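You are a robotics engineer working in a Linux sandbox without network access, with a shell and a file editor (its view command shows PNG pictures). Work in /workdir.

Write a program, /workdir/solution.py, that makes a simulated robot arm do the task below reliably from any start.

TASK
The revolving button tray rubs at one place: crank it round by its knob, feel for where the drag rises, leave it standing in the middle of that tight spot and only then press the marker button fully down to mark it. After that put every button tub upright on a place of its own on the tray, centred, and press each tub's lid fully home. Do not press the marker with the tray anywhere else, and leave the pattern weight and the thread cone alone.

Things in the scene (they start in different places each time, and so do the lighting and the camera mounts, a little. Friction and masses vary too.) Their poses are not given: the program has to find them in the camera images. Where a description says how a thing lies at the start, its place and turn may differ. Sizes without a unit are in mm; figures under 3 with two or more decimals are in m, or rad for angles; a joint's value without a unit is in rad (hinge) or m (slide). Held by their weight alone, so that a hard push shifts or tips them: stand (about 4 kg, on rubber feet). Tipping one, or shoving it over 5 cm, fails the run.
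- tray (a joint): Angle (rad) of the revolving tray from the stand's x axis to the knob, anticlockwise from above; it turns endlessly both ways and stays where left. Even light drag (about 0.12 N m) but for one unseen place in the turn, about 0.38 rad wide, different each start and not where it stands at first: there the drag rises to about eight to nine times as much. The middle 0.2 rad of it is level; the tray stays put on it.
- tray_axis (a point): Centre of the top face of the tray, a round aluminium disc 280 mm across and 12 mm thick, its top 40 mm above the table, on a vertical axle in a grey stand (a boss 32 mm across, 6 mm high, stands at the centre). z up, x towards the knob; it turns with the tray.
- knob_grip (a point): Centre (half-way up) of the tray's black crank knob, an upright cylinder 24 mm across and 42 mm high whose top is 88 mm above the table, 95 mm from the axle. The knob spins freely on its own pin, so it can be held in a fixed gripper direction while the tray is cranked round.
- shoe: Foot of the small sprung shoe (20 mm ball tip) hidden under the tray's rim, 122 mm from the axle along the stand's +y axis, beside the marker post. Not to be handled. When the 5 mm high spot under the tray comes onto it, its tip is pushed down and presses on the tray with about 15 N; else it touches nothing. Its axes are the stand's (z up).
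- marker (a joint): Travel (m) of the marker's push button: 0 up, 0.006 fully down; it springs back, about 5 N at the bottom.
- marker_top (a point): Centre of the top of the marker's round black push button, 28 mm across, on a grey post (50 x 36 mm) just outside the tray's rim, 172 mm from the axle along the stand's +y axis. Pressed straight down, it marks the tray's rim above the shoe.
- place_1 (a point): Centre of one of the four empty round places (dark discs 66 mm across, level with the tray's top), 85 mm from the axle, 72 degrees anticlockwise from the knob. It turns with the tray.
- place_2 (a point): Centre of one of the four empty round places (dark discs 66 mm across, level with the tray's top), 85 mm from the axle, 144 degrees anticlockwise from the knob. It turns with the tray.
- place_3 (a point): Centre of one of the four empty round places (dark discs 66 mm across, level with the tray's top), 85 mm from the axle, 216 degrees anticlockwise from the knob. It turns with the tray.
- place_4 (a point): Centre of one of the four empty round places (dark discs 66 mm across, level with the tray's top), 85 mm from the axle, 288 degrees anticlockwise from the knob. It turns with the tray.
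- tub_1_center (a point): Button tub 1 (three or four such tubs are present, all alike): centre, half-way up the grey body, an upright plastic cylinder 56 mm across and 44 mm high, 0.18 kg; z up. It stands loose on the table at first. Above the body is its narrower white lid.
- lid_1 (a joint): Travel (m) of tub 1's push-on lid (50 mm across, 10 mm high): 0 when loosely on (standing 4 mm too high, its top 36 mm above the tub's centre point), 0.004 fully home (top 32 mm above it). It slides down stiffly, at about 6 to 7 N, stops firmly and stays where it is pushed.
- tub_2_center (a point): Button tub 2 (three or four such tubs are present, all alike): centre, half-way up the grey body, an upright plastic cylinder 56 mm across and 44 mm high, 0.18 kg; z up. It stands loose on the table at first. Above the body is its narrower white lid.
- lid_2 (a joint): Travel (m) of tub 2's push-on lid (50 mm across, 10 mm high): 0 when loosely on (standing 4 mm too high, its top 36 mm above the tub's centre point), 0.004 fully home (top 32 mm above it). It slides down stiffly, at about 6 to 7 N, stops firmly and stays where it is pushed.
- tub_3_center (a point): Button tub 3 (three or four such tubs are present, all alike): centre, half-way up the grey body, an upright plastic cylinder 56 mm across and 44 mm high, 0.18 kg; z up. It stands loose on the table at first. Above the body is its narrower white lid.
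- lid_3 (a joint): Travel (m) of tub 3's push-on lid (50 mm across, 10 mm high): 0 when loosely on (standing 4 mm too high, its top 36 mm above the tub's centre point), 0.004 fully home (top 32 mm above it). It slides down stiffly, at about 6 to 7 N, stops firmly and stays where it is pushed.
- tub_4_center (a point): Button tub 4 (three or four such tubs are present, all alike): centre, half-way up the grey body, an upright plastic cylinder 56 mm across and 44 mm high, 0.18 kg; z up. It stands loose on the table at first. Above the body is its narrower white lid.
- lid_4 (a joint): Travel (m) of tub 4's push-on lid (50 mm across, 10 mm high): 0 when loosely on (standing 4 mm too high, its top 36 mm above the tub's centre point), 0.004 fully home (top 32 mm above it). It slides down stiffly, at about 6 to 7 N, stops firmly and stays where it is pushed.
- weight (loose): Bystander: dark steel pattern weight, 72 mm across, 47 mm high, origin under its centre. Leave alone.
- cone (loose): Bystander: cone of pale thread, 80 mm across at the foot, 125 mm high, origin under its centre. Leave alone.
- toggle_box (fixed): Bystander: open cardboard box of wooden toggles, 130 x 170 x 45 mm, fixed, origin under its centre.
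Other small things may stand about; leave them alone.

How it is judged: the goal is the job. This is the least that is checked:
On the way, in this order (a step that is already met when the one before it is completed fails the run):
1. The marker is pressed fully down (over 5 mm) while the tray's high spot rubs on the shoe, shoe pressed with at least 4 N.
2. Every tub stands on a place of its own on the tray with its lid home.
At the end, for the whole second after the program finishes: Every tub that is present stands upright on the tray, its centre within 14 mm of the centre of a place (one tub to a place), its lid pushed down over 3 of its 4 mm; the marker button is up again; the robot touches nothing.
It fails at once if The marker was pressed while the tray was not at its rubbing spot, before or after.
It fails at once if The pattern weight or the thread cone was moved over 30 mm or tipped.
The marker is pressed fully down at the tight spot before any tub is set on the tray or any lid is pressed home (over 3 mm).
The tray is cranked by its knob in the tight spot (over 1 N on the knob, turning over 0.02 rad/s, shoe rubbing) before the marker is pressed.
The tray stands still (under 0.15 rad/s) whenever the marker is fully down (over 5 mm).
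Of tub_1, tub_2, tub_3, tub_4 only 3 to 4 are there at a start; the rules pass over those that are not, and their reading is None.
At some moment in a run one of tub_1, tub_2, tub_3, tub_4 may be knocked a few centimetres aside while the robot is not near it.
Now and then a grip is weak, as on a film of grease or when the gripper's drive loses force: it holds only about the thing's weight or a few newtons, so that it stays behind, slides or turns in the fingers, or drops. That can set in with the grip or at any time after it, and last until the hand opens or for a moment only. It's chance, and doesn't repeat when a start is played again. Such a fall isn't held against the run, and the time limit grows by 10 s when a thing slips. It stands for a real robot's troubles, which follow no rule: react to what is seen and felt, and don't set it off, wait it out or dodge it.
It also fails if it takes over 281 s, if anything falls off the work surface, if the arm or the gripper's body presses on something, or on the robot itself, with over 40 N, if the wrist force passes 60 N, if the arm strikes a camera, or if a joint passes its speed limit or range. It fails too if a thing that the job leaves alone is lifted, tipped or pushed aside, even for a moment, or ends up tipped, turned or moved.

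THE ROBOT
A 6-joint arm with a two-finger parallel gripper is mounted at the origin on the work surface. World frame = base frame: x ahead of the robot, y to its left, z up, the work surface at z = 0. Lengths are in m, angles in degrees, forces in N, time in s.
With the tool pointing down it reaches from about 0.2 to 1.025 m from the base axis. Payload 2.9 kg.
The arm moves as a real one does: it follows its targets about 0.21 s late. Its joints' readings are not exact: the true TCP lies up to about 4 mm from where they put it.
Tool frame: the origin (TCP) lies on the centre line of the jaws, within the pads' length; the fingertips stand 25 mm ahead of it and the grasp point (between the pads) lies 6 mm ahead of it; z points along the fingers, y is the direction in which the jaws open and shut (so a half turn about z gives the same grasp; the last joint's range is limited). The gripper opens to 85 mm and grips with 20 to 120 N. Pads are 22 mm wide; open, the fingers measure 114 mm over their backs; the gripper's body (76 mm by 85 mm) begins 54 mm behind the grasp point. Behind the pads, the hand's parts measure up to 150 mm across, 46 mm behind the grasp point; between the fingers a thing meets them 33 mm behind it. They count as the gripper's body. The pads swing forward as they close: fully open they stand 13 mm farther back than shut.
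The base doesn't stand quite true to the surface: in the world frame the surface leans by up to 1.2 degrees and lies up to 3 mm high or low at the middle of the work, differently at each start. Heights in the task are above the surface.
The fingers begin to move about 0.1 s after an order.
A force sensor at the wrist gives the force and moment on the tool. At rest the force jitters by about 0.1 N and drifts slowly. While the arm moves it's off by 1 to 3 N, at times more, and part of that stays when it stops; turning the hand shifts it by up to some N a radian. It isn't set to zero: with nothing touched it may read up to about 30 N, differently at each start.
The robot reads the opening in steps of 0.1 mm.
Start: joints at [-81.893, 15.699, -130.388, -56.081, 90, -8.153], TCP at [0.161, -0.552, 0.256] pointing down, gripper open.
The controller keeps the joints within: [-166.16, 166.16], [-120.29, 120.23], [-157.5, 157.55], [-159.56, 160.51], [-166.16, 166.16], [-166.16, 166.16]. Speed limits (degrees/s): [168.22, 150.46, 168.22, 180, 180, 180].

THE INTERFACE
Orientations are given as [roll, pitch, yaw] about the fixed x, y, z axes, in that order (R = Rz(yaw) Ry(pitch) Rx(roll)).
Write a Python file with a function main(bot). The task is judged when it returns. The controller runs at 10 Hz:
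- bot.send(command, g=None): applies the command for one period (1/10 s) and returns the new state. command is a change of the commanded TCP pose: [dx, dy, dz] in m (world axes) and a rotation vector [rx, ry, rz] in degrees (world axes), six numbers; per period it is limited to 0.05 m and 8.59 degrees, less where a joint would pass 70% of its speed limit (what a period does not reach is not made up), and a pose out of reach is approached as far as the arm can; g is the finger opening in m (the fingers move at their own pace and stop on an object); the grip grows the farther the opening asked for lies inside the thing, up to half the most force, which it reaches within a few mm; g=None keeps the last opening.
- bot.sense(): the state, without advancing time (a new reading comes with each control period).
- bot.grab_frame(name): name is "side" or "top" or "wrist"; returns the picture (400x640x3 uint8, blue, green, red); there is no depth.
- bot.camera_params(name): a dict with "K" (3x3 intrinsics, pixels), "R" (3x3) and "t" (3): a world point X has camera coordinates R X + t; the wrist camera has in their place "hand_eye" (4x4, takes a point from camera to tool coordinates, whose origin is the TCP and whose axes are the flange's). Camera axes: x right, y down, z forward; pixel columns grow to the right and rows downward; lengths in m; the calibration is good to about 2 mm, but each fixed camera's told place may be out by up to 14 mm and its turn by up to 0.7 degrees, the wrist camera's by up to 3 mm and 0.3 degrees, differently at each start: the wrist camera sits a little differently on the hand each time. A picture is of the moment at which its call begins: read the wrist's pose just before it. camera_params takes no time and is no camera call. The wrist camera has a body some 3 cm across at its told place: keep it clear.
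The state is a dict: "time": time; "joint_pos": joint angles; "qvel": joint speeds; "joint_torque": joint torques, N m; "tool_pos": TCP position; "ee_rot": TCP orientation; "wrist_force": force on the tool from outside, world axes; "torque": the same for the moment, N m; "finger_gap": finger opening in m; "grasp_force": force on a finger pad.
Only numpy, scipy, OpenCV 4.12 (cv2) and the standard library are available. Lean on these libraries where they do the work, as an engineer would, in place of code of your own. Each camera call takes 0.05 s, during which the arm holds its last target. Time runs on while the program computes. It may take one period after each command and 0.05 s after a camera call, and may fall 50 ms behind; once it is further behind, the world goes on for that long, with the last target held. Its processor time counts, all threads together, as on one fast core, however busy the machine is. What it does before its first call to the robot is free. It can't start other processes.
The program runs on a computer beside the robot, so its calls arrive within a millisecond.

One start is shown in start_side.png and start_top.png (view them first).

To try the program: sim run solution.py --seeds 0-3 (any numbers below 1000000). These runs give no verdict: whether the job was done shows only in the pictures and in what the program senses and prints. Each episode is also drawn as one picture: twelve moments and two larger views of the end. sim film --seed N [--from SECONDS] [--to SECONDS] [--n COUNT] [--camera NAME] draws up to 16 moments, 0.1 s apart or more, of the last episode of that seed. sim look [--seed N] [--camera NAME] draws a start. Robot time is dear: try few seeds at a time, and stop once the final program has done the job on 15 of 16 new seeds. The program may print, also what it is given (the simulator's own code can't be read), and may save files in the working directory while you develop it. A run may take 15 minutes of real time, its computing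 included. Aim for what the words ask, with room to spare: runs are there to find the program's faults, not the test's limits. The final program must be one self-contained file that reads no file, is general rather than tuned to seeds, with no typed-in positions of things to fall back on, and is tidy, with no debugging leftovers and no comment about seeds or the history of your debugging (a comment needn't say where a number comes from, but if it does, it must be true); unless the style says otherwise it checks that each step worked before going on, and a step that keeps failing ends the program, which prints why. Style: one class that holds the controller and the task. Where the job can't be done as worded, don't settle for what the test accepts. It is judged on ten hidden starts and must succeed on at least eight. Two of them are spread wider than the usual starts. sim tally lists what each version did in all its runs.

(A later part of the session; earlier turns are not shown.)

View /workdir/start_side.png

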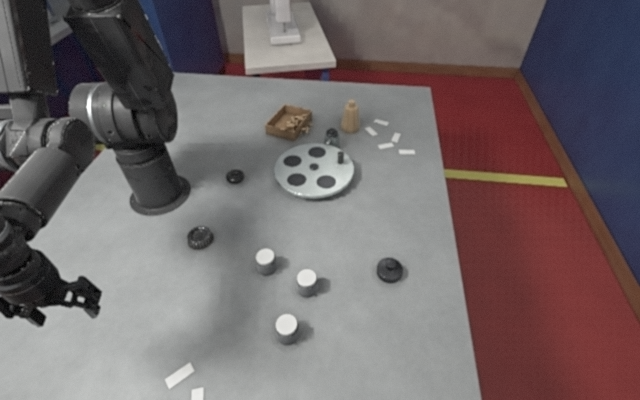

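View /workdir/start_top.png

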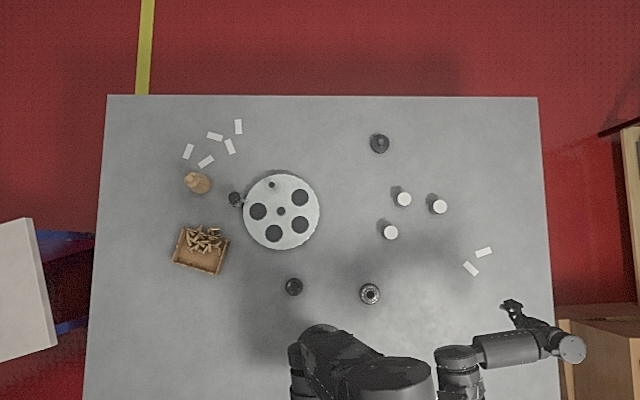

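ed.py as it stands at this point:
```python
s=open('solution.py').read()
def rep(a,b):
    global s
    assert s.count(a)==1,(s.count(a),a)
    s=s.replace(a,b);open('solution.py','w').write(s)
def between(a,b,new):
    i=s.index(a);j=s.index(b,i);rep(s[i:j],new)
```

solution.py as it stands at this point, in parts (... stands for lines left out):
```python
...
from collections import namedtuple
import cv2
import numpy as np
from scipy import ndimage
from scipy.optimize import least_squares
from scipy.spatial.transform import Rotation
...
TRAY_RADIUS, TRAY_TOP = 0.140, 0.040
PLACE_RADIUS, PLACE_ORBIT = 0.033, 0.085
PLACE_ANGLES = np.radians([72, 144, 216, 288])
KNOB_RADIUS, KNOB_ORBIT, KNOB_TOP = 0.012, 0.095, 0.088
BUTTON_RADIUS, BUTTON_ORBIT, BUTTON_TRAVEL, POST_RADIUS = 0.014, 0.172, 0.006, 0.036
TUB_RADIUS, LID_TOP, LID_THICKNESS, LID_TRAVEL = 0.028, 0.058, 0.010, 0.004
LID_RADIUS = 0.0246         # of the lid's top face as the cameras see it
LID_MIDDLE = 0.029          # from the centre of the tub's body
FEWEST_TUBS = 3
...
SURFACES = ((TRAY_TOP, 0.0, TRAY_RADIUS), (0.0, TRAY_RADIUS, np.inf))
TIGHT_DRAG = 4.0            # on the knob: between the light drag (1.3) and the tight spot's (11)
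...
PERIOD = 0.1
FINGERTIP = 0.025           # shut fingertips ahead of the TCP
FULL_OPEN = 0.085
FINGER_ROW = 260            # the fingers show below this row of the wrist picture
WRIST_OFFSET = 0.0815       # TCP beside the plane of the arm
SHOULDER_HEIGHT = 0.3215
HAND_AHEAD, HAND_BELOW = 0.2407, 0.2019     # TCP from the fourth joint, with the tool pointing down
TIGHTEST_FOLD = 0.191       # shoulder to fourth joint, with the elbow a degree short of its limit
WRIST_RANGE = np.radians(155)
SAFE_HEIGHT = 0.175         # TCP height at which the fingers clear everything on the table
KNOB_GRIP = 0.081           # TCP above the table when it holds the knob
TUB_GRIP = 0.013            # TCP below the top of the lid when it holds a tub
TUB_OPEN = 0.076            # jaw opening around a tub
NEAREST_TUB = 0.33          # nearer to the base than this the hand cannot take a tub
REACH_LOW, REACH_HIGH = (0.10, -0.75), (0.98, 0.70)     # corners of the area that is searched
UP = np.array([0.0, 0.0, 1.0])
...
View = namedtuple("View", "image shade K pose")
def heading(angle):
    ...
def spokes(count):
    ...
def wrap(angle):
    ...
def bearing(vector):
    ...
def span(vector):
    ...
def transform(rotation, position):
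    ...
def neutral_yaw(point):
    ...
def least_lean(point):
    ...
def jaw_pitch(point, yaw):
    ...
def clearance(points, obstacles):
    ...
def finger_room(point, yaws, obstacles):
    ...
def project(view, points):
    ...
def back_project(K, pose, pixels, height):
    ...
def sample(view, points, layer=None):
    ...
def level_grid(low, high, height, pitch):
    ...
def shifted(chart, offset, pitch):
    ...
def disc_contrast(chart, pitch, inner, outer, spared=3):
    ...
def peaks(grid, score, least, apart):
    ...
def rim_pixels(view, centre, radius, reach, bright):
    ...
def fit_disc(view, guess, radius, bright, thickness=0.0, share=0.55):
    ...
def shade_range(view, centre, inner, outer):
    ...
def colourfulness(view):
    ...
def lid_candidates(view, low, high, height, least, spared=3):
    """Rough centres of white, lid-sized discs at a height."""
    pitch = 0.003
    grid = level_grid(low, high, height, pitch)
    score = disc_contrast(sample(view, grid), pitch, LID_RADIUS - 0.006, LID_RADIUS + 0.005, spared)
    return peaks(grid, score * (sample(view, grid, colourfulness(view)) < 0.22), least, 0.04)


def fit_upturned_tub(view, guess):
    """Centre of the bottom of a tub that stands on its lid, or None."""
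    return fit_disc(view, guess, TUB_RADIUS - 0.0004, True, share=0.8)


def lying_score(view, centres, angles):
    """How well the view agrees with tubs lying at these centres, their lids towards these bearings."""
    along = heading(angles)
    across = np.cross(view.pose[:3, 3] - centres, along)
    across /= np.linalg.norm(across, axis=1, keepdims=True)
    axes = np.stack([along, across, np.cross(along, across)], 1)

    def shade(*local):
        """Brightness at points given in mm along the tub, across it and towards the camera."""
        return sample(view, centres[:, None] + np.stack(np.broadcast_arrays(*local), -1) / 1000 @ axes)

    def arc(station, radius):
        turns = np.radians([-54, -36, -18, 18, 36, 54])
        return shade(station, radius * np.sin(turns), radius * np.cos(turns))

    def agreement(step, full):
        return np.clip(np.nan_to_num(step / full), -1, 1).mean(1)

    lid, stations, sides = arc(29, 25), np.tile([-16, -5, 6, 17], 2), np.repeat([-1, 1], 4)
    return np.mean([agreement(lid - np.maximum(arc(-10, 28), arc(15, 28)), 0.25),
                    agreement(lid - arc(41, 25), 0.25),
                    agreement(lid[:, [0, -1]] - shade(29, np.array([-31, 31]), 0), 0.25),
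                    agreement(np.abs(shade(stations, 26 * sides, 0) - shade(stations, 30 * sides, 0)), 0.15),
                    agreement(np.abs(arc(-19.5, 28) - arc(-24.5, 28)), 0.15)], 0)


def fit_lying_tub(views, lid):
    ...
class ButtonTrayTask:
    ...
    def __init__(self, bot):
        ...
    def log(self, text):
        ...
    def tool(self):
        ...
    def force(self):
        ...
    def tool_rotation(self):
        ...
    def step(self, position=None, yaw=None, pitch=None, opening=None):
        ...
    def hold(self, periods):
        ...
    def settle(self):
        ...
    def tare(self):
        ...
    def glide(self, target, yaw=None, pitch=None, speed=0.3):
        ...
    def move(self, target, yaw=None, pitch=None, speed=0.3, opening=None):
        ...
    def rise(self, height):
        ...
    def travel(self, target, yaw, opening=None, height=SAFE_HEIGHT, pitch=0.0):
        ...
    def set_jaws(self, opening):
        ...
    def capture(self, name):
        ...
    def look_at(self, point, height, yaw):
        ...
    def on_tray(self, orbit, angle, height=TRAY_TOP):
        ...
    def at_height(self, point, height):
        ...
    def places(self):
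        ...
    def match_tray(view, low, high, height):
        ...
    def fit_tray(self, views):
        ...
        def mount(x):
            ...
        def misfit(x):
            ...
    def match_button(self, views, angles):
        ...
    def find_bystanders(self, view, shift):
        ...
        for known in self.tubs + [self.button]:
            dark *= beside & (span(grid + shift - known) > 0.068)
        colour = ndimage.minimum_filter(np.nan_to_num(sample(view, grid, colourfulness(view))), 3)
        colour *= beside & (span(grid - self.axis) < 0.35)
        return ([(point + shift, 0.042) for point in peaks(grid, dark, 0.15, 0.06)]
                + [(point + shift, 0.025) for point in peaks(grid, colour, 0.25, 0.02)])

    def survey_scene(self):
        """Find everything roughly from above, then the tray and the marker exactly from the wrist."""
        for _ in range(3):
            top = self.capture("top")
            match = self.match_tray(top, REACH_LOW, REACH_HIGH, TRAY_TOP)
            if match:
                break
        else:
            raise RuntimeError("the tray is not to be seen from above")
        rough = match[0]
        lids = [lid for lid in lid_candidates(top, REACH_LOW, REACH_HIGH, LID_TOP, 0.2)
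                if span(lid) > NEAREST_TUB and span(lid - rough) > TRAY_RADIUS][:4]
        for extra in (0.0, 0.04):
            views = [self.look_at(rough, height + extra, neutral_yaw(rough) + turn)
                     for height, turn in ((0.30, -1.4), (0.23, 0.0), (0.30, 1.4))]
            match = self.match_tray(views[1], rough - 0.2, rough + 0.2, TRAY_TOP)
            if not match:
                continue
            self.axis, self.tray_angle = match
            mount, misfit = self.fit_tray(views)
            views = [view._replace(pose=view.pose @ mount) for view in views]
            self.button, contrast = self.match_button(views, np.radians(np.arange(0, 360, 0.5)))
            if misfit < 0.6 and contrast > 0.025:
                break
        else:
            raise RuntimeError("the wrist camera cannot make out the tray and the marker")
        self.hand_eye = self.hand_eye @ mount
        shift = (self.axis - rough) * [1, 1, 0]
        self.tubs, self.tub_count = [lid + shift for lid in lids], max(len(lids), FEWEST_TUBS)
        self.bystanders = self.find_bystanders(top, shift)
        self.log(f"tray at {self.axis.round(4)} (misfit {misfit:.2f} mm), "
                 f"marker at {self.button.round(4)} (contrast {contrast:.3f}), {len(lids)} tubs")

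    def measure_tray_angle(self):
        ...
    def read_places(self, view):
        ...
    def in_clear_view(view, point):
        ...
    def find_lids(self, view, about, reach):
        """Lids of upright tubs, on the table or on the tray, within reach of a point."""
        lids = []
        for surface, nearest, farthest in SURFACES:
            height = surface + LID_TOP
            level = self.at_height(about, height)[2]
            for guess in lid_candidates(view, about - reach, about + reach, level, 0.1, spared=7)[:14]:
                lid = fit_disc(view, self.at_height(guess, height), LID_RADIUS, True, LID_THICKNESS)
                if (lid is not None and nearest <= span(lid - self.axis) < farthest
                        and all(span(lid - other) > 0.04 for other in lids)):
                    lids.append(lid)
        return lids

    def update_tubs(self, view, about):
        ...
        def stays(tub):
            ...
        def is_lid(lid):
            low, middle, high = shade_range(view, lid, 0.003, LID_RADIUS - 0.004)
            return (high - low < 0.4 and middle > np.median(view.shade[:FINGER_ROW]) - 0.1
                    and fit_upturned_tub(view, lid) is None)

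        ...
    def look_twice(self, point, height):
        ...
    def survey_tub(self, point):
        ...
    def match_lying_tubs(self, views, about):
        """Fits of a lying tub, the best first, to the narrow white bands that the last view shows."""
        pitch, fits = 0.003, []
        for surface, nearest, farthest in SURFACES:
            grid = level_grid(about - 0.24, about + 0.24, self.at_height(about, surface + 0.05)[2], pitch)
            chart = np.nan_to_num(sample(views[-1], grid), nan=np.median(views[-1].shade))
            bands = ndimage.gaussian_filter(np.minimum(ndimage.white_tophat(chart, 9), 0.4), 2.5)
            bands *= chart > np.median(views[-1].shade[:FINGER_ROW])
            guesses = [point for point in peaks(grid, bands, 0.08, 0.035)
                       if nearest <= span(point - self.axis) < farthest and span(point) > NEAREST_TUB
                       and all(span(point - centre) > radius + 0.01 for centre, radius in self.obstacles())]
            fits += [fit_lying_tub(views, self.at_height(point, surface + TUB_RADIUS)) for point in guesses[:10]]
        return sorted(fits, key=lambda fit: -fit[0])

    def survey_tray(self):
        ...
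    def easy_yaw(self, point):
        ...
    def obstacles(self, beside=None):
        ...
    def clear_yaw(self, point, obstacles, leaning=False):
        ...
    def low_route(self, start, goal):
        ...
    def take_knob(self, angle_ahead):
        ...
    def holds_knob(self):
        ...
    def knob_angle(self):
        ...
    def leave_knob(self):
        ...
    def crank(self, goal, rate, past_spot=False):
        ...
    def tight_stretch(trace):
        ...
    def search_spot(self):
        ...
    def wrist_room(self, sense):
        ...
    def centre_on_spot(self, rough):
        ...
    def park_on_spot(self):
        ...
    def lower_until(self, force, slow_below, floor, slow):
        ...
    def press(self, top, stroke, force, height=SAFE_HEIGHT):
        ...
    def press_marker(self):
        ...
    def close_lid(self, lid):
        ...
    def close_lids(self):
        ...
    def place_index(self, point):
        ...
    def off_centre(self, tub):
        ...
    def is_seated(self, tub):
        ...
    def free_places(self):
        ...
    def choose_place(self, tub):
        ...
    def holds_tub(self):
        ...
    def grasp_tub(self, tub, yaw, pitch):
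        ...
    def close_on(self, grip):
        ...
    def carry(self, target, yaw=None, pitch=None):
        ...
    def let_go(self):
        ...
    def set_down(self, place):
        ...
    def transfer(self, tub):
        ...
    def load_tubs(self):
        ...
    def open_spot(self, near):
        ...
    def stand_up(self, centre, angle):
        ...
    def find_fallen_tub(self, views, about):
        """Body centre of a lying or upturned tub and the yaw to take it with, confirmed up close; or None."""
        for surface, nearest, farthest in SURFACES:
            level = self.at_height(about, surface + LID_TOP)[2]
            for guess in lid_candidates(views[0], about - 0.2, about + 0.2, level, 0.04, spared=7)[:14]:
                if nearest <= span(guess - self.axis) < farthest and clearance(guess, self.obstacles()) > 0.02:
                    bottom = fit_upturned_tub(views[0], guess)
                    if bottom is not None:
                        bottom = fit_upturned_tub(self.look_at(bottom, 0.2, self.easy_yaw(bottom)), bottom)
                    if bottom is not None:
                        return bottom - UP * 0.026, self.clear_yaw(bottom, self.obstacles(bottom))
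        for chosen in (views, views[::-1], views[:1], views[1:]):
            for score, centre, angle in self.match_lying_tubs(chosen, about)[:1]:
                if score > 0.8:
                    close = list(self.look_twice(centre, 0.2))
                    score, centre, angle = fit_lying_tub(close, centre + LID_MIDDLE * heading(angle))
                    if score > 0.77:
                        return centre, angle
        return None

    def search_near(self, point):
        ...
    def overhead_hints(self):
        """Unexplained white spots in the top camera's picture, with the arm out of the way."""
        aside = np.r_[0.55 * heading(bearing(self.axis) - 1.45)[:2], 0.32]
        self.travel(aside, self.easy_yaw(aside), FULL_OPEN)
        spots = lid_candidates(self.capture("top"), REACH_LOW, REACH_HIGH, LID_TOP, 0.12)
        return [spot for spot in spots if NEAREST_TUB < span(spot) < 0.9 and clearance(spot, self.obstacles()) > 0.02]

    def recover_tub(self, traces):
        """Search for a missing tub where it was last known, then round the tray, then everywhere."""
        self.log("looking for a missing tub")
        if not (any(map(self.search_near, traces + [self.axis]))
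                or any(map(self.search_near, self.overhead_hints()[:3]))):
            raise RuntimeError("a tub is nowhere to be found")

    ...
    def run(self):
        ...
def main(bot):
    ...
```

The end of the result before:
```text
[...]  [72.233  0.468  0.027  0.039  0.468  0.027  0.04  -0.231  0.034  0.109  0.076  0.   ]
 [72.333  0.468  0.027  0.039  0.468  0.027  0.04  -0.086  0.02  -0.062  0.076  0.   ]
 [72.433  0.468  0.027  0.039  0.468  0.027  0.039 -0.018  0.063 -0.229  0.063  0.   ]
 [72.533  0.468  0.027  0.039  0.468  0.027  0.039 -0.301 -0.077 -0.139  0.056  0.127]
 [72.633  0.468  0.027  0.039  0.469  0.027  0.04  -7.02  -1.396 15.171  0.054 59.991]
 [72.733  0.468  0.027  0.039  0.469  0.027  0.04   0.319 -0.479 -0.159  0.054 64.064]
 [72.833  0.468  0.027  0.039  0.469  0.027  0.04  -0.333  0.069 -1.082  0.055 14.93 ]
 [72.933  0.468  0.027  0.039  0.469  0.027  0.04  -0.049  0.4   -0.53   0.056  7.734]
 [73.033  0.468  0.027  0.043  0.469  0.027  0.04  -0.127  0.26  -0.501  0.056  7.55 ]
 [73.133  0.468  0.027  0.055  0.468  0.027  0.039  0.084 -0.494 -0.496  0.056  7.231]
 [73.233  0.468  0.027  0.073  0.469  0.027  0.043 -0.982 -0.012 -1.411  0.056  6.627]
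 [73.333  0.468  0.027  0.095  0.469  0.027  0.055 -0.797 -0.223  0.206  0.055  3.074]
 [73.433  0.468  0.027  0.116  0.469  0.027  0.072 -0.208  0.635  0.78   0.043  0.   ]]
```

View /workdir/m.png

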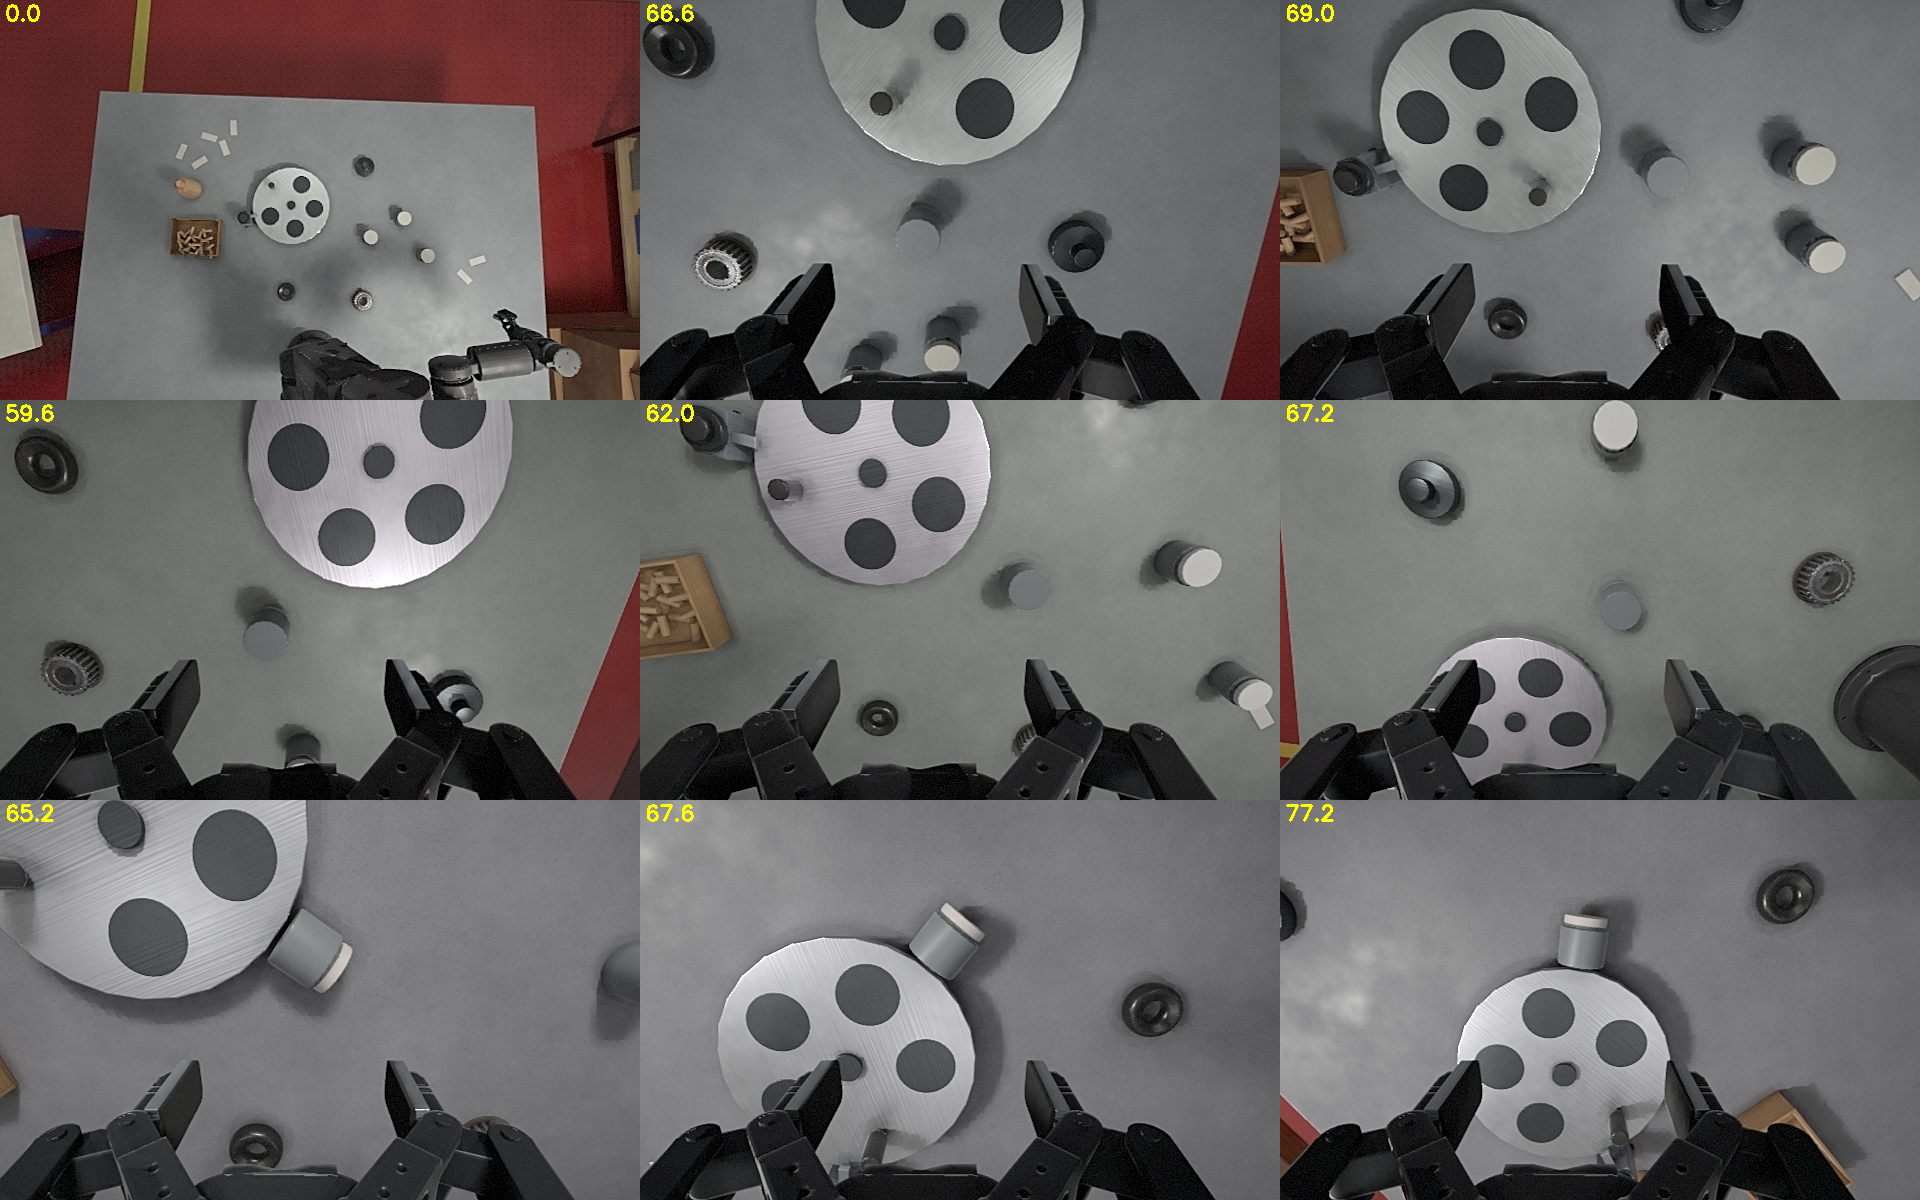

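```bash
cd /workdir; python3 - <<'E'
from ed import rep,between
between("def fit_upturned_tub","def lying_score",'''def match_upturned_tubs(views, about, reach):
    """Centres of plain tub-sized discs at a point's height. They may differ from the table only in hue."""
    pitch, steps = 0.001, []
    grid = level_grid(about - reach, about + reach, about[2], pitch)
    for view in views:
        lab = cv2.cvtColor(view.image.astype(np.float32) / 255, cv2.COLOR_BGR2Lab)
        chart = cv2.remap(lab, project(view, grid).astype(np.float32), None, cv2.INTER_LINEAR)
        slope_x, slope_y = np.gradient(cv2.GaussianBlur(chart, (0, 0), 1.2), axis=(0, 1))
        xx, xy, yy = (slope_x ** 2).sum(2), (slope_x * slope_y).sum(2), (slope_y ** 2).sum(2)
        for e in spokes(32):
            radial = (xx - yy) * (e[0] ** 2 - e[1] ** 2) + 4 * xy * e[0] * e[1]
            steps.append(shifted(radial / (xx + yy + 0.2), e * (TUB_RADIUS - 0.0004), pitch))
    return peaks(grid, np.mean(steps, 0), 0.6, 0.04)


''')
rep('''            return (high - low < 0.4 and middle > np.median(view.shade[:FINGER_ROW]) - 0.1
                    and fit_upturned_tub(view, lid) is None)
''','''            too_wide = fit_disc(view, lid, TUB_RADIUS - 0.0004, True, share=0.75) is not None
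            return high - low < 0.4 and middle > np.median(view.shade[:FINGER_ROW]) - 0.1 and not too_wide
''')
between('''        for surface, nearest, farthest in SURFACES:
            level = self.at_height(about, surface + LID_TOP)''',"        for chosen in",'''        guesses = [guess for guess in match_upturned_tubs(views, about, 0.2)
                   if span(guess - self.axis) > TRAY_RADIUS + 0.02 and span(guess) > NEAREST_TUB
                   and clearance(guess, self.obstacles()) > 0.02]
        for guess in guesses[:1]:
            for bottom in match_upturned_tubs(list(self.look_twice(guess, 0.2)), guess, 0.05):
                return bottom - UP * 0.026, self.clear_yaw(bottom, self.obstacles(bottom))
''')
rep('''[lid for lid in lid_candidates(top, REACH_LOW, REACH_HIGH, LID_TOP, 0.2)
                if span(lid) > NEAREST_TUB and span(lid - rough) > TRAY_RADIUS][:4]''','''[lid for lid in self.overhead_lids(top, 0.2) if span(lid - rough) > TRAY_RADIUS][:4]''')
rep("    def survey_scene",'''    def overhead_lids(self, view, least):
        """Likely lids on the table in the top camera's view, leaving out the round cap of the wrist."""
        hand = project(view, self.tool + np.outer(np.linspace(0, 0.3, 10), UP))
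        return [lid for lid in lid_candidates(view, REACH_LOW, REACH_HIGH, LID_TOP, least)
                if NEAREST_TUB < span(lid) < 0.95 and span(project(view, lid) - hand).min() > 20]

    def survey_scene''')
between("        spots = lid_candidates(self.capture","    def recover_tub",'''        return [spot for spot in self.overhead_lids(self.capture("top"), 0.12)
                if clearance(spot, self.obstacles()) > 0.02]

''')
E
cat > off6.py <<'E'
import solution
from solution import *
import pickle,time
np.set_printoptions(precision=3,suppress=True,linewidth=200)
pk=peaks
def peaks2(g,s,l,a):return [np.r_[p[:2],s[span(g-p)<1e-6]] for p in pk(g,s,.35,a)[:4]]
solution.peaks=peaks2
for f,sets in (('keep8',[[66.6,69],[71,73.5]]),('keep39',[[59.6,62],[64.8,67.2]]),('keep27',[[60.4,62.6],[98.2,100.6]]),('keep1',[[65.3,97.4],[4.7,6.9]])):
  L,c,EV=pickle.load(open(f'd/{f}.pk','rb'));print(f,c)
  for ts in sets:
    V=[]
    for T in ts:
      t,n,im,K,P=min(EV,key=lambda e:abs(e[0]-T));V.append(View(im,None,K,P))
    t0=time.time();F=match_upturned_tubs(V,c+[0,-.2,.017],.2);print(ts,'%.2fs'%(time.time()-t0),*F)
E
python3 off6.py
```

```text
keep8 [0.544 0.094 0.039]
[66.6, 69] 0.55s [0.58  0.016 0.642] [ 0.489 -0.132  0.555] [0.626 0.092 0.455] [0.501 0.079 0.42 ]
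[71, 73.5] 0.28s
keep39 [0.611 0.121 0.043]
[59.6, 62] 0.37s [ 0.493 -0.085  0.665] [0.584 0.038 0.647] [0.672 0.068 0.566] [ 0.543 -0.245  0.529]
[64.8, 67.2] 0.31s [ 0.496 -0.09   0.75 ] [0.586 0.028 0.649] [0.532 0.102 0.556] [0.673 0.056 0.497]
keep27 [0.575 0.153 0.043]
[60.4, 62.6] 0.35s [0.555 0.075 0.6  ] [0.491 0.146 0.54 ] [0.637 0.106 0.521] [ 0.46  -0.06   0.437]
[98.2, 100.6] 0.39s [0.552 0.076 0.58 ] [0.478 0.026 0.514] [0.637 0.104 0.481] [ 0.589 -0.013  0.459]
keep1 [0.575 0.059 0.039]
[65.3, 97.4] 0.41s [ 0.478 -0.284  0.645] [ 0.664 -0.085  0.453] [ 0.509 -0.125  0.412] [ 0.614 -0.025  0.381]
[4.7, 6.9] 0.33s [ 0.518 -0.002  0.528] [ 0.616 -0.007  0.515] [ 0.504 -0.122  0.415]
```

```bash
cd /workdir; python3 - <<'E'
import ed
from ed import rep,between
rep("np.mean(steps, 0), 0.6, 0.04","np.mean(steps, 0), 0.5, 0.04")
i=ed.s.index("        guesses = [guess for guess in match_upt");blk=ed.s[i:ed.s.index("        for chosen in")]
rep(blk,"");rep("                        return centre, angle\n","                        return centre, angle\n"+blk)
E
(cat solution.py inj.py; echo "inject([(.19,.1,2,.06)])"; cat dbg_tail.py) > tc.py; cat solution.py dbg_tail.py > dbg.py
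sim run tc.py --seeds 8,39 > c.txt & sim run dbg.py --seeds 37,23 > a.txt; wait; cat c.txt a.txt| grep -v -E 'low_route|take_knob|drag of|grasp_tub.*True'
```

```bash
cd /workdir; sed -n '1,45p;215,520p' solution.py
```

```text
seed 8: ran (231.85 s, 2.25 s of it while the program computed)
  peaks (forces smoothed over 0.04 s; joint_speed as a share of its limit): {'wrist_N': 31.71, 'joint_speed': 0.46}
  printed:
    [  9.0 s] tray at [0.5435 0.0941 0.0395] (misfit 0.21 mm), marker at [0.4936 0.2586 0.0856] (contrast 0.093), 3 tubs
    [ 27.1 s]    search_spot  -> 3.852187472840353 gap 0.0240 gf 0.8
    [ 43.0 s] tight spot's middle at 3.873 rad, tray left at 3.856 rad
    [ 52.5 s] pressed 6.6 mm down, ending at 11.7 N
    [ 63.4 s] INJECT 0.178
    [ 63.9 s] the tub is not in the hand
    [ 65.2 s] looking for a missing tub
    [ 74.4 s]    open_spot  -> (array([ 0.4805, -0.4311, -0.0007]), np.float64(-2.857740864064187)) gap 0.0850 gf 0.0
    [ 74.4 s] standing a fallen tub up
    [ 97.0 s]    stand_up  -> [ 0.4981 -0.4259  0.175 ] gap 0.0760 gf 0.0
    [104.8 s]    open_spot  -> (array([ 0.4777, -0.4508, -0.0007]), np.float64(-2.8808865527723437)) gap 0.0850 gf 0.0
    [104.8 s] standing a fallen tub up
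    [127.0 s]    stand_up  -> [ 0.4953 -0.4461  0.175 ] gap 0.0760 gf 0.0
    [148.7 s] tub set down; those on the tray are 1.3 mm off centre
    [171.5 s] tub set down; those on the tray are 0.9, 1.1 mm off centre
    [193.8 s] tub set down; those on the tray are 0.7, 1.3, 2.4 mm off centre
    [202.3 s] pressed 1.7 mm down, ending at 14.2 N
    [210.1 s] pressed 0.3 mm down, ending at 20.6 N
    [219.0 s] pressed 3.9 mm down, ending at 13.8 N
    [228.0 s] pressed 3.5 mm down, ending at 15.6 N
    [230.4 s] done: tight spot marked, 3 tubs centred on their places, lids home
    d/r_26259.pk
seed 39: ran (212.87 s, 2.17 s of it while the program computed)
  peaks (forces smoothed over 0.04 s; joint_speed as a share of its limit): {'wrist_N': 26.64, 'joint_speed': 0.45}
  printed:
    [  9.4 s] tray at [0.611  0.1209 0.0429] (misfit 0.17 mm), marker at [0.6313 0.2908 0.0916] (contrast 0.092), 3 tubs
    [ 21.2 s]    search_spot  -> 1.8716715732650533 gap 0.0244 gf 4.7
    [ 36.7 s] tight spot's middle at 1.887 rad, tray left at 1.878 rad
    [ 45.7 s] pressed 6.6 mm down, ending at 12.6 N
    [ 56.0 s] INJECT 0.183
    [ 56.5 s] the tub is not in the hand
    [ 57.8 s] looking for a missing tub
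    [ 67.6 s]    open_spot  -> (array([ 0.4343, -0.2305, -0.0056]), np.float64(-2.6544930037707353)) gap 0.0850 gf 0.0
    [ 67.6 s] standing a fallen tub up
    [ 87.2 s]    stand_up  -> [ 0.4504 -0.2219  0.175 ] gap 0.0760 gf 0.0
    [ 94.8 s]    open_spot  -> (array([ 0.4351, -0.2288, -0.0056]), np.float64(-2.6507372279639387)) gap 0.0850 gf 0.0
    [ 94.8 s] standing a fallen tub up
    [118.7 s]    stand_up  -> [ 0.4512 -0.2202  0.175 ] gap 0.0760 gf 0.0
    [139.7 s] tub set down; those on the tray are 2.5 mm off centre
    [161.0 s] tub set down; those on the tray are 2.9, 2.4 mm off centre
    [183.7 s] tub set down; those on the tray are 2.5, 3.5, 3.3 mm off centre
    [191.9 s] pressed 3.5 mm down, ending at 13.9 N
    [200.2 s] pressed 4.1 mm down, ending at 13.0 N
    [208.8 s] pressed 3.0 mm down, ending at 13.0 N
    [211.4 s] done: tight spot marked, 3 tubs centred on their places, lids home
    d/r_2353.pk
seed 8 drawn, picture: /workdir/pics/film_28_8.png
seed 39 drawn, picture: /workdir/pics/film_28_39.png
2 run
seed 37: ran (146.75 s, 1.0 s of it while the program computed)
  peaks (forces smoothed over 0.04 s; joint_speed as a share of its limit): {'wrist_N': 32.7, 'joint_speed': 0.48}
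  printed:
    [  9.0 s] tray at [0.5558 0.0183 0.0361] (misfit 0.21 mm), marker at [0.5171 0.1865 0.0746] (contrast 0.114), 3 tubs
    [ 21.8 s]    search_spot  -> None gap 0.0242 gf 1.5
    [ 35.6 s]    search_spot  -> 3.564834016604642 gap 0.0242 gf 2.6
    [ 51.5 s] tight spot's middle at 3.572 rad, tray left at 3.552 rad
    [ 58.8 s] pressed 6.5 mm down, ending at 12.8 N
    [ 82.5 s] tub set down; those on the tray are 0.9 mm off centre
    [100.0 s] tub set down; those on the tray are 0.7, 0.9 mm off centre
    [119.7 s] tub set down; those on the tray are 0.5, 0.5, 0.9 mm off centre
    [127.5 s] pressed 4.4 mm down, ending at 13.1 N
    [135.8 s] pressed 4.2 mm down, ending at 14.0 N
    [142.9 s] pressed 3.8 mm down, ending at 13.2 N
    [145.3 s] done: tight spot marked, 3 tubs centred on their places, lids home
    d/r_34402.pk
seed 23: ran (148.91 s, 0.66 s of it while the program computed)
  peaks (forces smoothed over 0.04 s; joint_speed as a share of its limit): {'wrist_N': 35.68, 'joint_speed': 0.44}
  printed:
    [  9.3 s] tray at [0.5425 0.1543 0.0428] (misfit 0.19 mm), marker at [0.5968 0.3178 0.0874] (contrast 0.093), 3 tubs
    [ 20.5 s]    search_spot  -> 1.4489242017550428 gap 0.0240 gf 4.9
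    [ 36.1 s] tight spot's middle at 1.469 rad, tray left at 1.466 rad
    [ 47.1 s] pressed 6.3 mm down, ending at 12.8 N
    [ 69.6 s] tub set down; those on the tray are 2.7 mm off centre
    [ 91.3 s] tub set down; those on the tray are 2.9, 0.7 mm off centre
    [114.4 s] tub set down; those on the tray are 1.9, 0.6, 1.0 mm off centre
    [124.2 s] pressed 3.9 mm down, ending at 15.5 N
    [135.1 s] pressed 3.4 mm down, ending at 17.4 N
    [145.1 s] pressed 3.7 mm down, ending at 14.6 N
    [147.5 s] done: tight spot marked, 3 tubs centred on their places, lids home
    d/r_7222.pk
seed 23 drawn, picture: /workdir/pics/film_30_23.png
seed 37 drawn, picture: /workdir/pics/film_30_37.png
2 run
```

```text
"""Find and mark the button tray's tight spot, then load the tubs and close their lids.

Lengths are in m, forces in N and angles in rad, except where the robot's interface wants degrees.
"""
from collections import namedtuple

import cv2
import numpy as np
from scipy import ndimage
from scipy.optimize import least_squares
from scipy.spatial.transform import Rotation

# The things, with heights above the table.
TRAY_RADIUS, TRAY_TOP = 0.140, 0.040
PLACE_RADIUS, PLACE_ORBIT = 0.033, 0.085
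PLACE_ANGLES = np.radians([72, 144, 216, 288])
KNOB_RADIUS, KNOB_ORBIT, KNOB_TOP = 0.012, 0.095, 0.088
BUTTON_RADIUS, BUTTON_ORBIT, BUTTON_TRAVEL, POST_RADIUS = 0.014, 0.172, 0.006, 0.036
TUB_RADIUS, LID_TOP, LID_THICKNESS, LID_TRAVEL = 0.028, 0.058, 0.010, 0.004
LID_RADIUS = 0.0246         # of the lid's top face as the cameras see it
LID_MIDDLE = 0.029          # from the centre of the tub's body
FEWEST_TUBS = 3
# What a tub can rest on, the tray and the table: height, least and greatest distance from the axle.
SURFACES = ((TRAY_TOP, 0.0, TRAY_RADIUS), (0.0, TRAY_RADIUS, np.inf))
TIGHT_DRAG = 4.0            # on the knob: between the light drag (1.3) and the tight spot's (11)

# The robot.
PERIOD = 0.1
FINGERTIP = 0.025           # shut fingertips ahead of the TCP
FULL_OPEN = 0.085
FINGER_ROW = 260            # the fingers show below this row of the wrist picture
WRIST_OFFSET = 0.0815       # TCP beside the plane of the arm
SHOULDER_HEIGHT = 0.3215
HAND_AHEAD, HAND_BELOW = 0.2407, 0.2019     # TCP from the fourth joint, with the tool pointing down
TIGHTEST_FOLD = 0.191       # shoulder to fourth joint, with the elbow a degree short of its limit
WRIST_RANGE = np.radians(155)
SAFE_HEIGHT = 0.175         # TCP height at which the fingers clear everything on the table
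KNOB_GRIP = 0.081           # TCP above the table when it holds the knob
TUB_GRIP = 0.013            # TCP below the top of the lid when it holds a tub
TUB_OPEN = 0.076            # jaw opening around a tub
NEAREST_TUB = 0.33          # nearer to the base than this the hand cannot take a tub
REACH_LOW, REACH_HIGH = (0.10, -0.75), (0.98, 0.70)     # corners of the area that is searched
UP = np.array([0.0, 0.0, 1.0])

# A picture with its log brightness, its intrinsics and the camera-to-world transform.
    return peaks(grid, np.mean(steps, 0), 0.5, 0.04)


def lying_score(view, centres, angles):
    """How well the view agrees with tubs lying at these centres, their lids towards these bearings."""
    along = heading(angles)
    across = np.cross(view.pose[:3, 3] - centres, along)
    across /= np.linalg.norm(across, axis=1, keepdims=True)
    axes = np.stack([along, across, np.cross(along, across)], 1)

    def shade(*local):
        """Brightness at points given in mm along the tub, across it and towards the camera."""
        return sample(view, centres[:, None] + np.stack(np.broadcast_arrays(*local), -1) / 1000 @ axes)

    def arc(station, radius):
        turns = np.radians([-54, -36, -18, 18, 36, 54])
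        return shade(station, radius * np.sin(turns), radius * np.cos(turns))

    def agreement(step, full):
        return np.clip(np.nan_to_num(step / full), -1, 1).mean(1)

    lid, stations, sides = arc(29, 25), np.tile([-16, -5, 6, 17], 2), np.repeat([-1, 1], 4)
    return np.mean([agreement(lid - np.maximum(arc(-10, 28), arc(15, 28)), 0.25),
                    agreement(lid - arc(41, 25), 0.25),
                    agreement(lid[:, [0, -1]] - shade(29, np.array([-31, 31]), 0), 0.25),
                    agreement(np.abs(shade(stations, 26 * sides, 0) - shade(stations, 30 * sides, 0)), 0.15),
                    agreement(np.abs(arc(-19.5, 28) - arc(-24.5, 28)), 0.15)], 0)


def fit_lying_tub(views, lid):
    """Score, centre and bearing of the best lying tub whose lid's centre is near a point."""
    angle = 0.0
    for half, pitch, turns in ((0.0121, 0.004, np.arange(0, 360, 12)), (0.0041, 0.001, np.arange(-12, 13, 3))):
        lids = level_grid(lid - half, lid + half, lid[2], pitch).reshape(-1, 3)
        lids, angles = np.repeat(lids, len(turns), 0), np.tile(angle + np.radians(turns), len(lids))
        centres = lids - LID_MIDDLE * heading(angles)
        scores = np.mean([lying_score(view, centres, angles) for view in views], 0)
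        best = scores.argmax()
        lid, angle = lids[best], angles[best]
    return scores[best], centres[best], angle


class ButtonTrayTask:
    """Controller and task. A step that cannot be completed raises RuntimeError with the reason."""

    def __init__(self, bot):
        self.bot = bot
        self.state = bot.sense()
        self.position = np.array(self.state["tool_pos"])    # commanded pose
        self.rotation = self.tool_rotation()
        self.yaw = np.radians(self.state["ee_rot"][2])
        self.pitch = 0.0
        self.force_zero = np.array(self.state["wrist_force"])
        self.hand_eye = np.array(bot.camera_params("wrist")["hand_eye"])
        self.axis = None                                    # centre of the tray's top
        self.tray_angle = None                              # world bearing of the knob
        self.lean = Rotation.identity()
        self.button = None                                  # centre of the marker button's top
        self.tubs = []                                      # centres of the lids' tops
        self.tub_count = 0
        self.vacant = np.ones(4, bool)                      # places last seen empty
        self.closed = np.zeros(4, bool)                     # places whose tub has its lid home
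        self.bystanders = []                                # (centre, radius)

    def log(self, text):
        print(f"[{self.state['time']:5.1f} s] {text}")

    # ---------------------------------------------------------------- motion

    @property
    def tool(self):
        return np.array(self.state["tool_pos"])

    @property
    def force(self):
        return self.state["wrist_force"] - self.force_zero

    def tool_rotation(self):
        return Rotation.from_euler("xyz", self.state["ee_rot"], degrees=True)

    def step(self, position=None, yaw=None, pitch=None, opening=None):
        """Command a pose for one period, leaning the tool in if the elbow cannot fold far enough."""
        position = self.position if position is None else np.array(position)
        self.yaw = self.yaw if yaw is None else yaw
        self.pitch = self.pitch if pitch is None else pitch
        neutral = neutral_yaw(position)
        lean = max(least_lean(position) - self.pitch * np.cos(self.yaw - neutral), 0.0)
        rotation = (Rotation.from_rotvec(lean * heading(neutral + np.pi / 2))
                    * Rotation.from_euler("xyz", [np.pi, self.pitch, self.yaw]))
        turn = (rotation * self.rotation.inv()).as_rotvec(degrees=True)
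        self.state = self.bot.send(np.r_[position - self.position, turn], opening)
        self.position, self.rotation = position, rotation

    def hold(self, periods):
        """Stand still and return the mean force."""
        forces = []
        for _ in range(periods):
            self.step()
            forces.append(self.force)
        return np.mean(forces, 0)

    def settle(self):
        self.hold(3)
        for _ in range(10):
            if np.abs(self.state["qvel"]).max() < 0.6:
                break
            self.step()

    def tare(self):
        self.hold(2)
        self.force_zero = self.force_zero + self.hold(3)

    def glide(self, target, yaw=None, pitch=None, speed=0.3):
        """Poses, one per period, of a straight move that starts and ends softly."""
        start = np.r_[self.position, self.yaw, self.pitch]
        change = np.r_[target, self.yaw if yaw is None else yaw, self.pitch if pitch is None else pitch] - start
        length = np.linalg.norm(change[:3])
        duration = max(np.pi / 2 * length / speed, 2.0 * np.sqrt(length),
                       1.1 * np.hypot(change[3], 2.2 * change[4]), PERIOD)
        if any(least_lean(point) > 0 for point in np.linspace(self.position, target, 7)):
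            duration *= 1.4     # the folded arm's joints turn fast
        shares = (1 - np.cos(np.linspace(0, np.pi, int(np.ceil(duration / PERIOD)) + 1)[1:])) / 2
        return [(pose[:3], pose[3], pose[4]) for pose in start + np.outer(shares, change)]

    def move(self, target, yaw=None, pitch=None, speed=0.3, opening=None):
        for pose in self.glide(target, yaw, pitch, speed):
            self.step(*pose, opening)

    def rise(self, height):
        if self.position[2] < height - 1e-4:
            self.move(np.r_[self.position[:2], height])

    def travel(self, target, yaw, opening=None, height=SAFE_HEIGHT, pitch=0.0):
        """Go up, across and down to the target, and come to rest there."""
        self.rise(height)
        self.move(np.r_[target[:2], max(target[2], height)], yaw, pitch, opening=opening)
        if target[2] < height:
            self.move(target)
        for _ in range(3):
            self.settle()
            twist = (self.tool_rotation() * self.rotation.inv()).magnitude()
            if np.linalg.norm(self.tool - target) < 0.005 and twist < 0.03:
                return
            # The controller has cut a command short: start again from where the arm is.
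            self.hold(5)
            self.position, self.rotation = self.tool, self.tool_rotation()
            self.yaw += wrap(np.radians(self.state["ee_rot"][2]) - self.yaw)
            self.move(target, yaw)
        raise RuntimeError(f"the arm does not reach {target.round(3)}")

    def set_jaws(self, opening):
        self.step(opening=opening)
        self.hold(2)
        for _ in range(15):
            gap = self.state["finger_gap"]
            self.step()
            if abs(self.state["finger_gap"] - gap) < 0.0003:
                break

    # ---------------------------------------------------------------- vision

    def capture(self, name):
        params = self.bot.camera_params(name)
        if name == "wrist":
            self.state = self.bot.sense()
            pose = transform(self.tool_rotation().as_matrix(), self.tool) @ self.hand_eye
        else:
            pose = np.linalg.inv(transform(params["R"], params["t"]))
        image = self.bot.grab_frame(name)
        shade = np.log(cv2.cvtColor(image, cv2.COLOR_BGR2GRAY).astype(np.float32) + 10)
        return View(image, shade, np.array(params["K"]), pose)

    def look_at(self, point, height, yaw):
        """Wrist picture with the point in the part that the fingers leave free."""
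        for level in np.arange(height, 0.4, 0.01):
            ahead = 0.17 * (level - self.hand_eye[2, 3] - point[2]) - self.hand_eye[0, 3]
            target = np.r_[point[:2], level] + ahead * heading(yaw)
            if least_lean(target) < 0:
                break
        self.travel(target, yaw, FULL_OPEN)
        return self.capture("wrist")

    def on_tray(self, orbit, angle, height=TRAY_TOP):
        """World point(s) from cylinder coordinates about the axle, heights above the table."""
        local = orbit * heading(angle) + np.multiply.outer(height - TRAY_TOP, UP)
        return self.axis + local @ self.lean.as_matrix().T

    def at_height(self, point, height):
        """The point moved up or down to a height above the leaning table."""
        offset = point - self.axis
        return np.r_[point[:2], self.on_tray(span(offset), bearing(offset), height)[2]]

    def places(self):
        return self.on_tray(PLACE_ORBIT, self.tray_angle + PLACE_ANGLES)

    @staticmethod
    def match_tray(view, low, high, height):
        """Rough centre and angle of the pattern of four dark places, or None."""
        pitch = 0.003
        grid = level_grid(low, high, height, pitch)
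        dark = disc_contrast(-sample(view, grid), pitch, PLACE_RADIUS - 0.008, PLACE_RADIUS + 0.008)
        dark = ndimage.gaussian_filter(dark, 1)
        best, match = 0.12, None
        for angle in np.radians(np.arange(-180, 180, 3)):
            score = np.min([shifted(dark, PLACE_ORBIT * e, pitch) for e in heading(angle + PLACE_ANGLES)], 0)
            if score.max() > best:
                best, match = score.max(), (grid.reshape(-1, 3)[score.argmax()], angle)
        return match

    def fit_tray(self, views):
        """Fit the tray's pose and the wrist camera's mount to the rims of the places.

        Returns the correction of the mount and the median misfit in mm.
        """
        def mount(x):
            return transform(Rotation.from_rotvec(x[9:12]).as_matrix(), x[6:9])

        def misfit(x):
            turn = Rotation.from_rotvec([x[4], x[5], 0]) * Rotation.from_rotvec(x[3] * UP)
            to_tray, fix = np.linalg.inv(transform(turn.as_matrix(), x[:3])), mount(x)
            errors = [span(back_project(view.K, to_tray @ view.pose @ fix, pixels, 0) - centre) - PLACE_RADIUS
                      for view, view_rims in zip(views, rims)
                      for pixels, centre in zip(view_rims, PLACE_ORBIT * heading(PLACE_ANGLES))]
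            return np.r_[np.concatenate(errors) / 0.001, x[4:6] / 0.015, x[6:9] / 0.002, x[9:12] / 0.003]

        x, corrected = np.r_[self.axis, self.tray_angle, np.zeros(8)], views
        for reach in (0.010, 0.004):
            rims = [[rim_pixels(view, place, PLACE_RADIUS, reach, False) for place in self.places()]
                    for view in corrected]
            fit = least_squares(misfit, x, loss="soft_l1", x_scale=0.001, max_nfev=25)
            x = fit.x
            self.axis, self.tray_angle, self.lean = x[:3], x[3], Rotation.from_rotvec([x[4], x[5], 0])
            corrected = [view._replace(pose=view.pose @ mount(x)) for view in views]
        return mount(x), np.median(np.abs(fit.fun))

    def match_button(self, views, angles):
        """Best place for the button's rim on its circle about the axle, and the rim's contrast."""
        centres = self.on_tray(BUTTON_ORBIT, angles[:, None], np.arange(0.06, 0.11, 0.0015)[None])
        rays = spokes(24)
        inside, outside = (centres[:, :, None] + rays * (BUTTON_RADIUS + d) for d in (-0.0012, 0.0012))
        edge = np.mean([np.nan_to_num(np.minimum(np.abs(sample(v, inside) - sample(v, outside)), 0.15))
                        for v in views], 0)
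        score = np.sqrt(edge).mean(-1) ** 2
        return centres.reshape(-1, 3)[score.argmax()], score.max()

    def find_bystanders(self, view, shift):
        """Round dark things and coloured things beside the tray, as circles to keep away from."""
        pitch = 0.005
        grid = level_grid(REACH_LOW, REACH_HIGH, 0.025, pitch)
        beside = span(grid + shift - self.axis) > TRAY_RADIUS + 0.02
        dark = disc_contrast(-sample(view, grid), pitch, 0.022, 0.048)
        for known in self.tubs + [self.button]:
            dark *= beside & (span(grid + shift - known) > 0.068)
        colour = ndimage.minimum_filter(np.nan_to_num(sample(view, grid, colourfulness(view))), 3)
        colour *= beside & (span(grid - self.axis) < 0.35)
        return ([(point + shift, 0.042) for point in peaks(grid, dark, 0.15, 0.06)]
                + [(point + shift, 0.025) for point in peaks(grid, colour, 0.25, 0.02)])

    def overhead_lids(self, view, least):
        """Likely lids on the table in the top camera's view, leaving out the round cap of the wrist."""
        hand = project(view, self.tool + np.outer(np.linspace(0, 0.3, 10), UP))
        return [lid for lid in lid_candidates(view, REACH_LOW, REACH_HIGH, LID_TOP, least)
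                if NEAREST_TUB < span(lid) < 0.95 and span(project(view, lid) - hand).min() > 20]

    def survey_scene(self):
        """Find everything roughly from above, then the tray and the marker exactly from the wrist."""
        for _ in range(3):
            top = self.capture("top")
            match = self.match_tray(top, REACH_LOW, REACH_HIGH, TRAY_TOP)
            if match:
                break
        else:
            raise RuntimeError("the tray is not to be seen from above")
        rough = match[0]
        lids = [lid for lid in self.overhead_lids(top, 0.2) if span(lid - rough) > TRAY_RADIUS][:4]
        for extra in (0.0, 0.04):
            views = [self.look_at(rough, height + extra, neutral_yaw(rough) + turn)
                     for height, turn in ((0.30, -1.4), (0.23, 0.0), (0.30, 1.4))]
            match = self.match_tray(views[1], rough - 0.2, rough + 0.2, TRAY_TOP)
            if not match:
                continue
            self.axis, self.tray_angle = match
            mount, misfit = self.fit_tray(views)
            views = [view._replace(pose=view.pose @ mount) for view in views]
            self.button, contrast = self.match_button(views, np.radians(np.arange(0, 360, 0.5)))
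            if misfit < 0.6 and contrast > 0.025:
                break
        else:
            raise RuntimeError("the wrist camera cannot make out the tray and the marker")
        self.hand_eye = self.hand_eye @ mount
        shift = (self.axis - rough) * [1, 1, 0]
        self.tubs, self.tub_count = [lid + shift for lid in lids], max(len(lids), FEWEST_TUBS)
        self.bystanders = self.find_bystanders(top, shift)
        self.log(f"tray at {self.axis.round(4)} (misfit {misfit:.2f} mm), "
                 f"marker at {self.button.round(4)} (contrast {contrast:.3f}), {len(lids)} tubs")

    def measure_tray_angle(self):
        """Look at the empty tray; its angle keeps counting whole turns."""
        for height in (0.23, 0.28):
            view = self.look_at(self.axis, height, self.easy_yaw(self.axis))
            match = self.match_tray(view, self.axis - 0.16, self.axis + 0.16, self.axis[2])
            if match:
                if span(match[0] - self.axis) > 0.008:
                    raise RuntimeError("the stand has shifted")
                self.tray_angle += wrap(match[1] - self.tray_angle)
                self.read_places(view)
```

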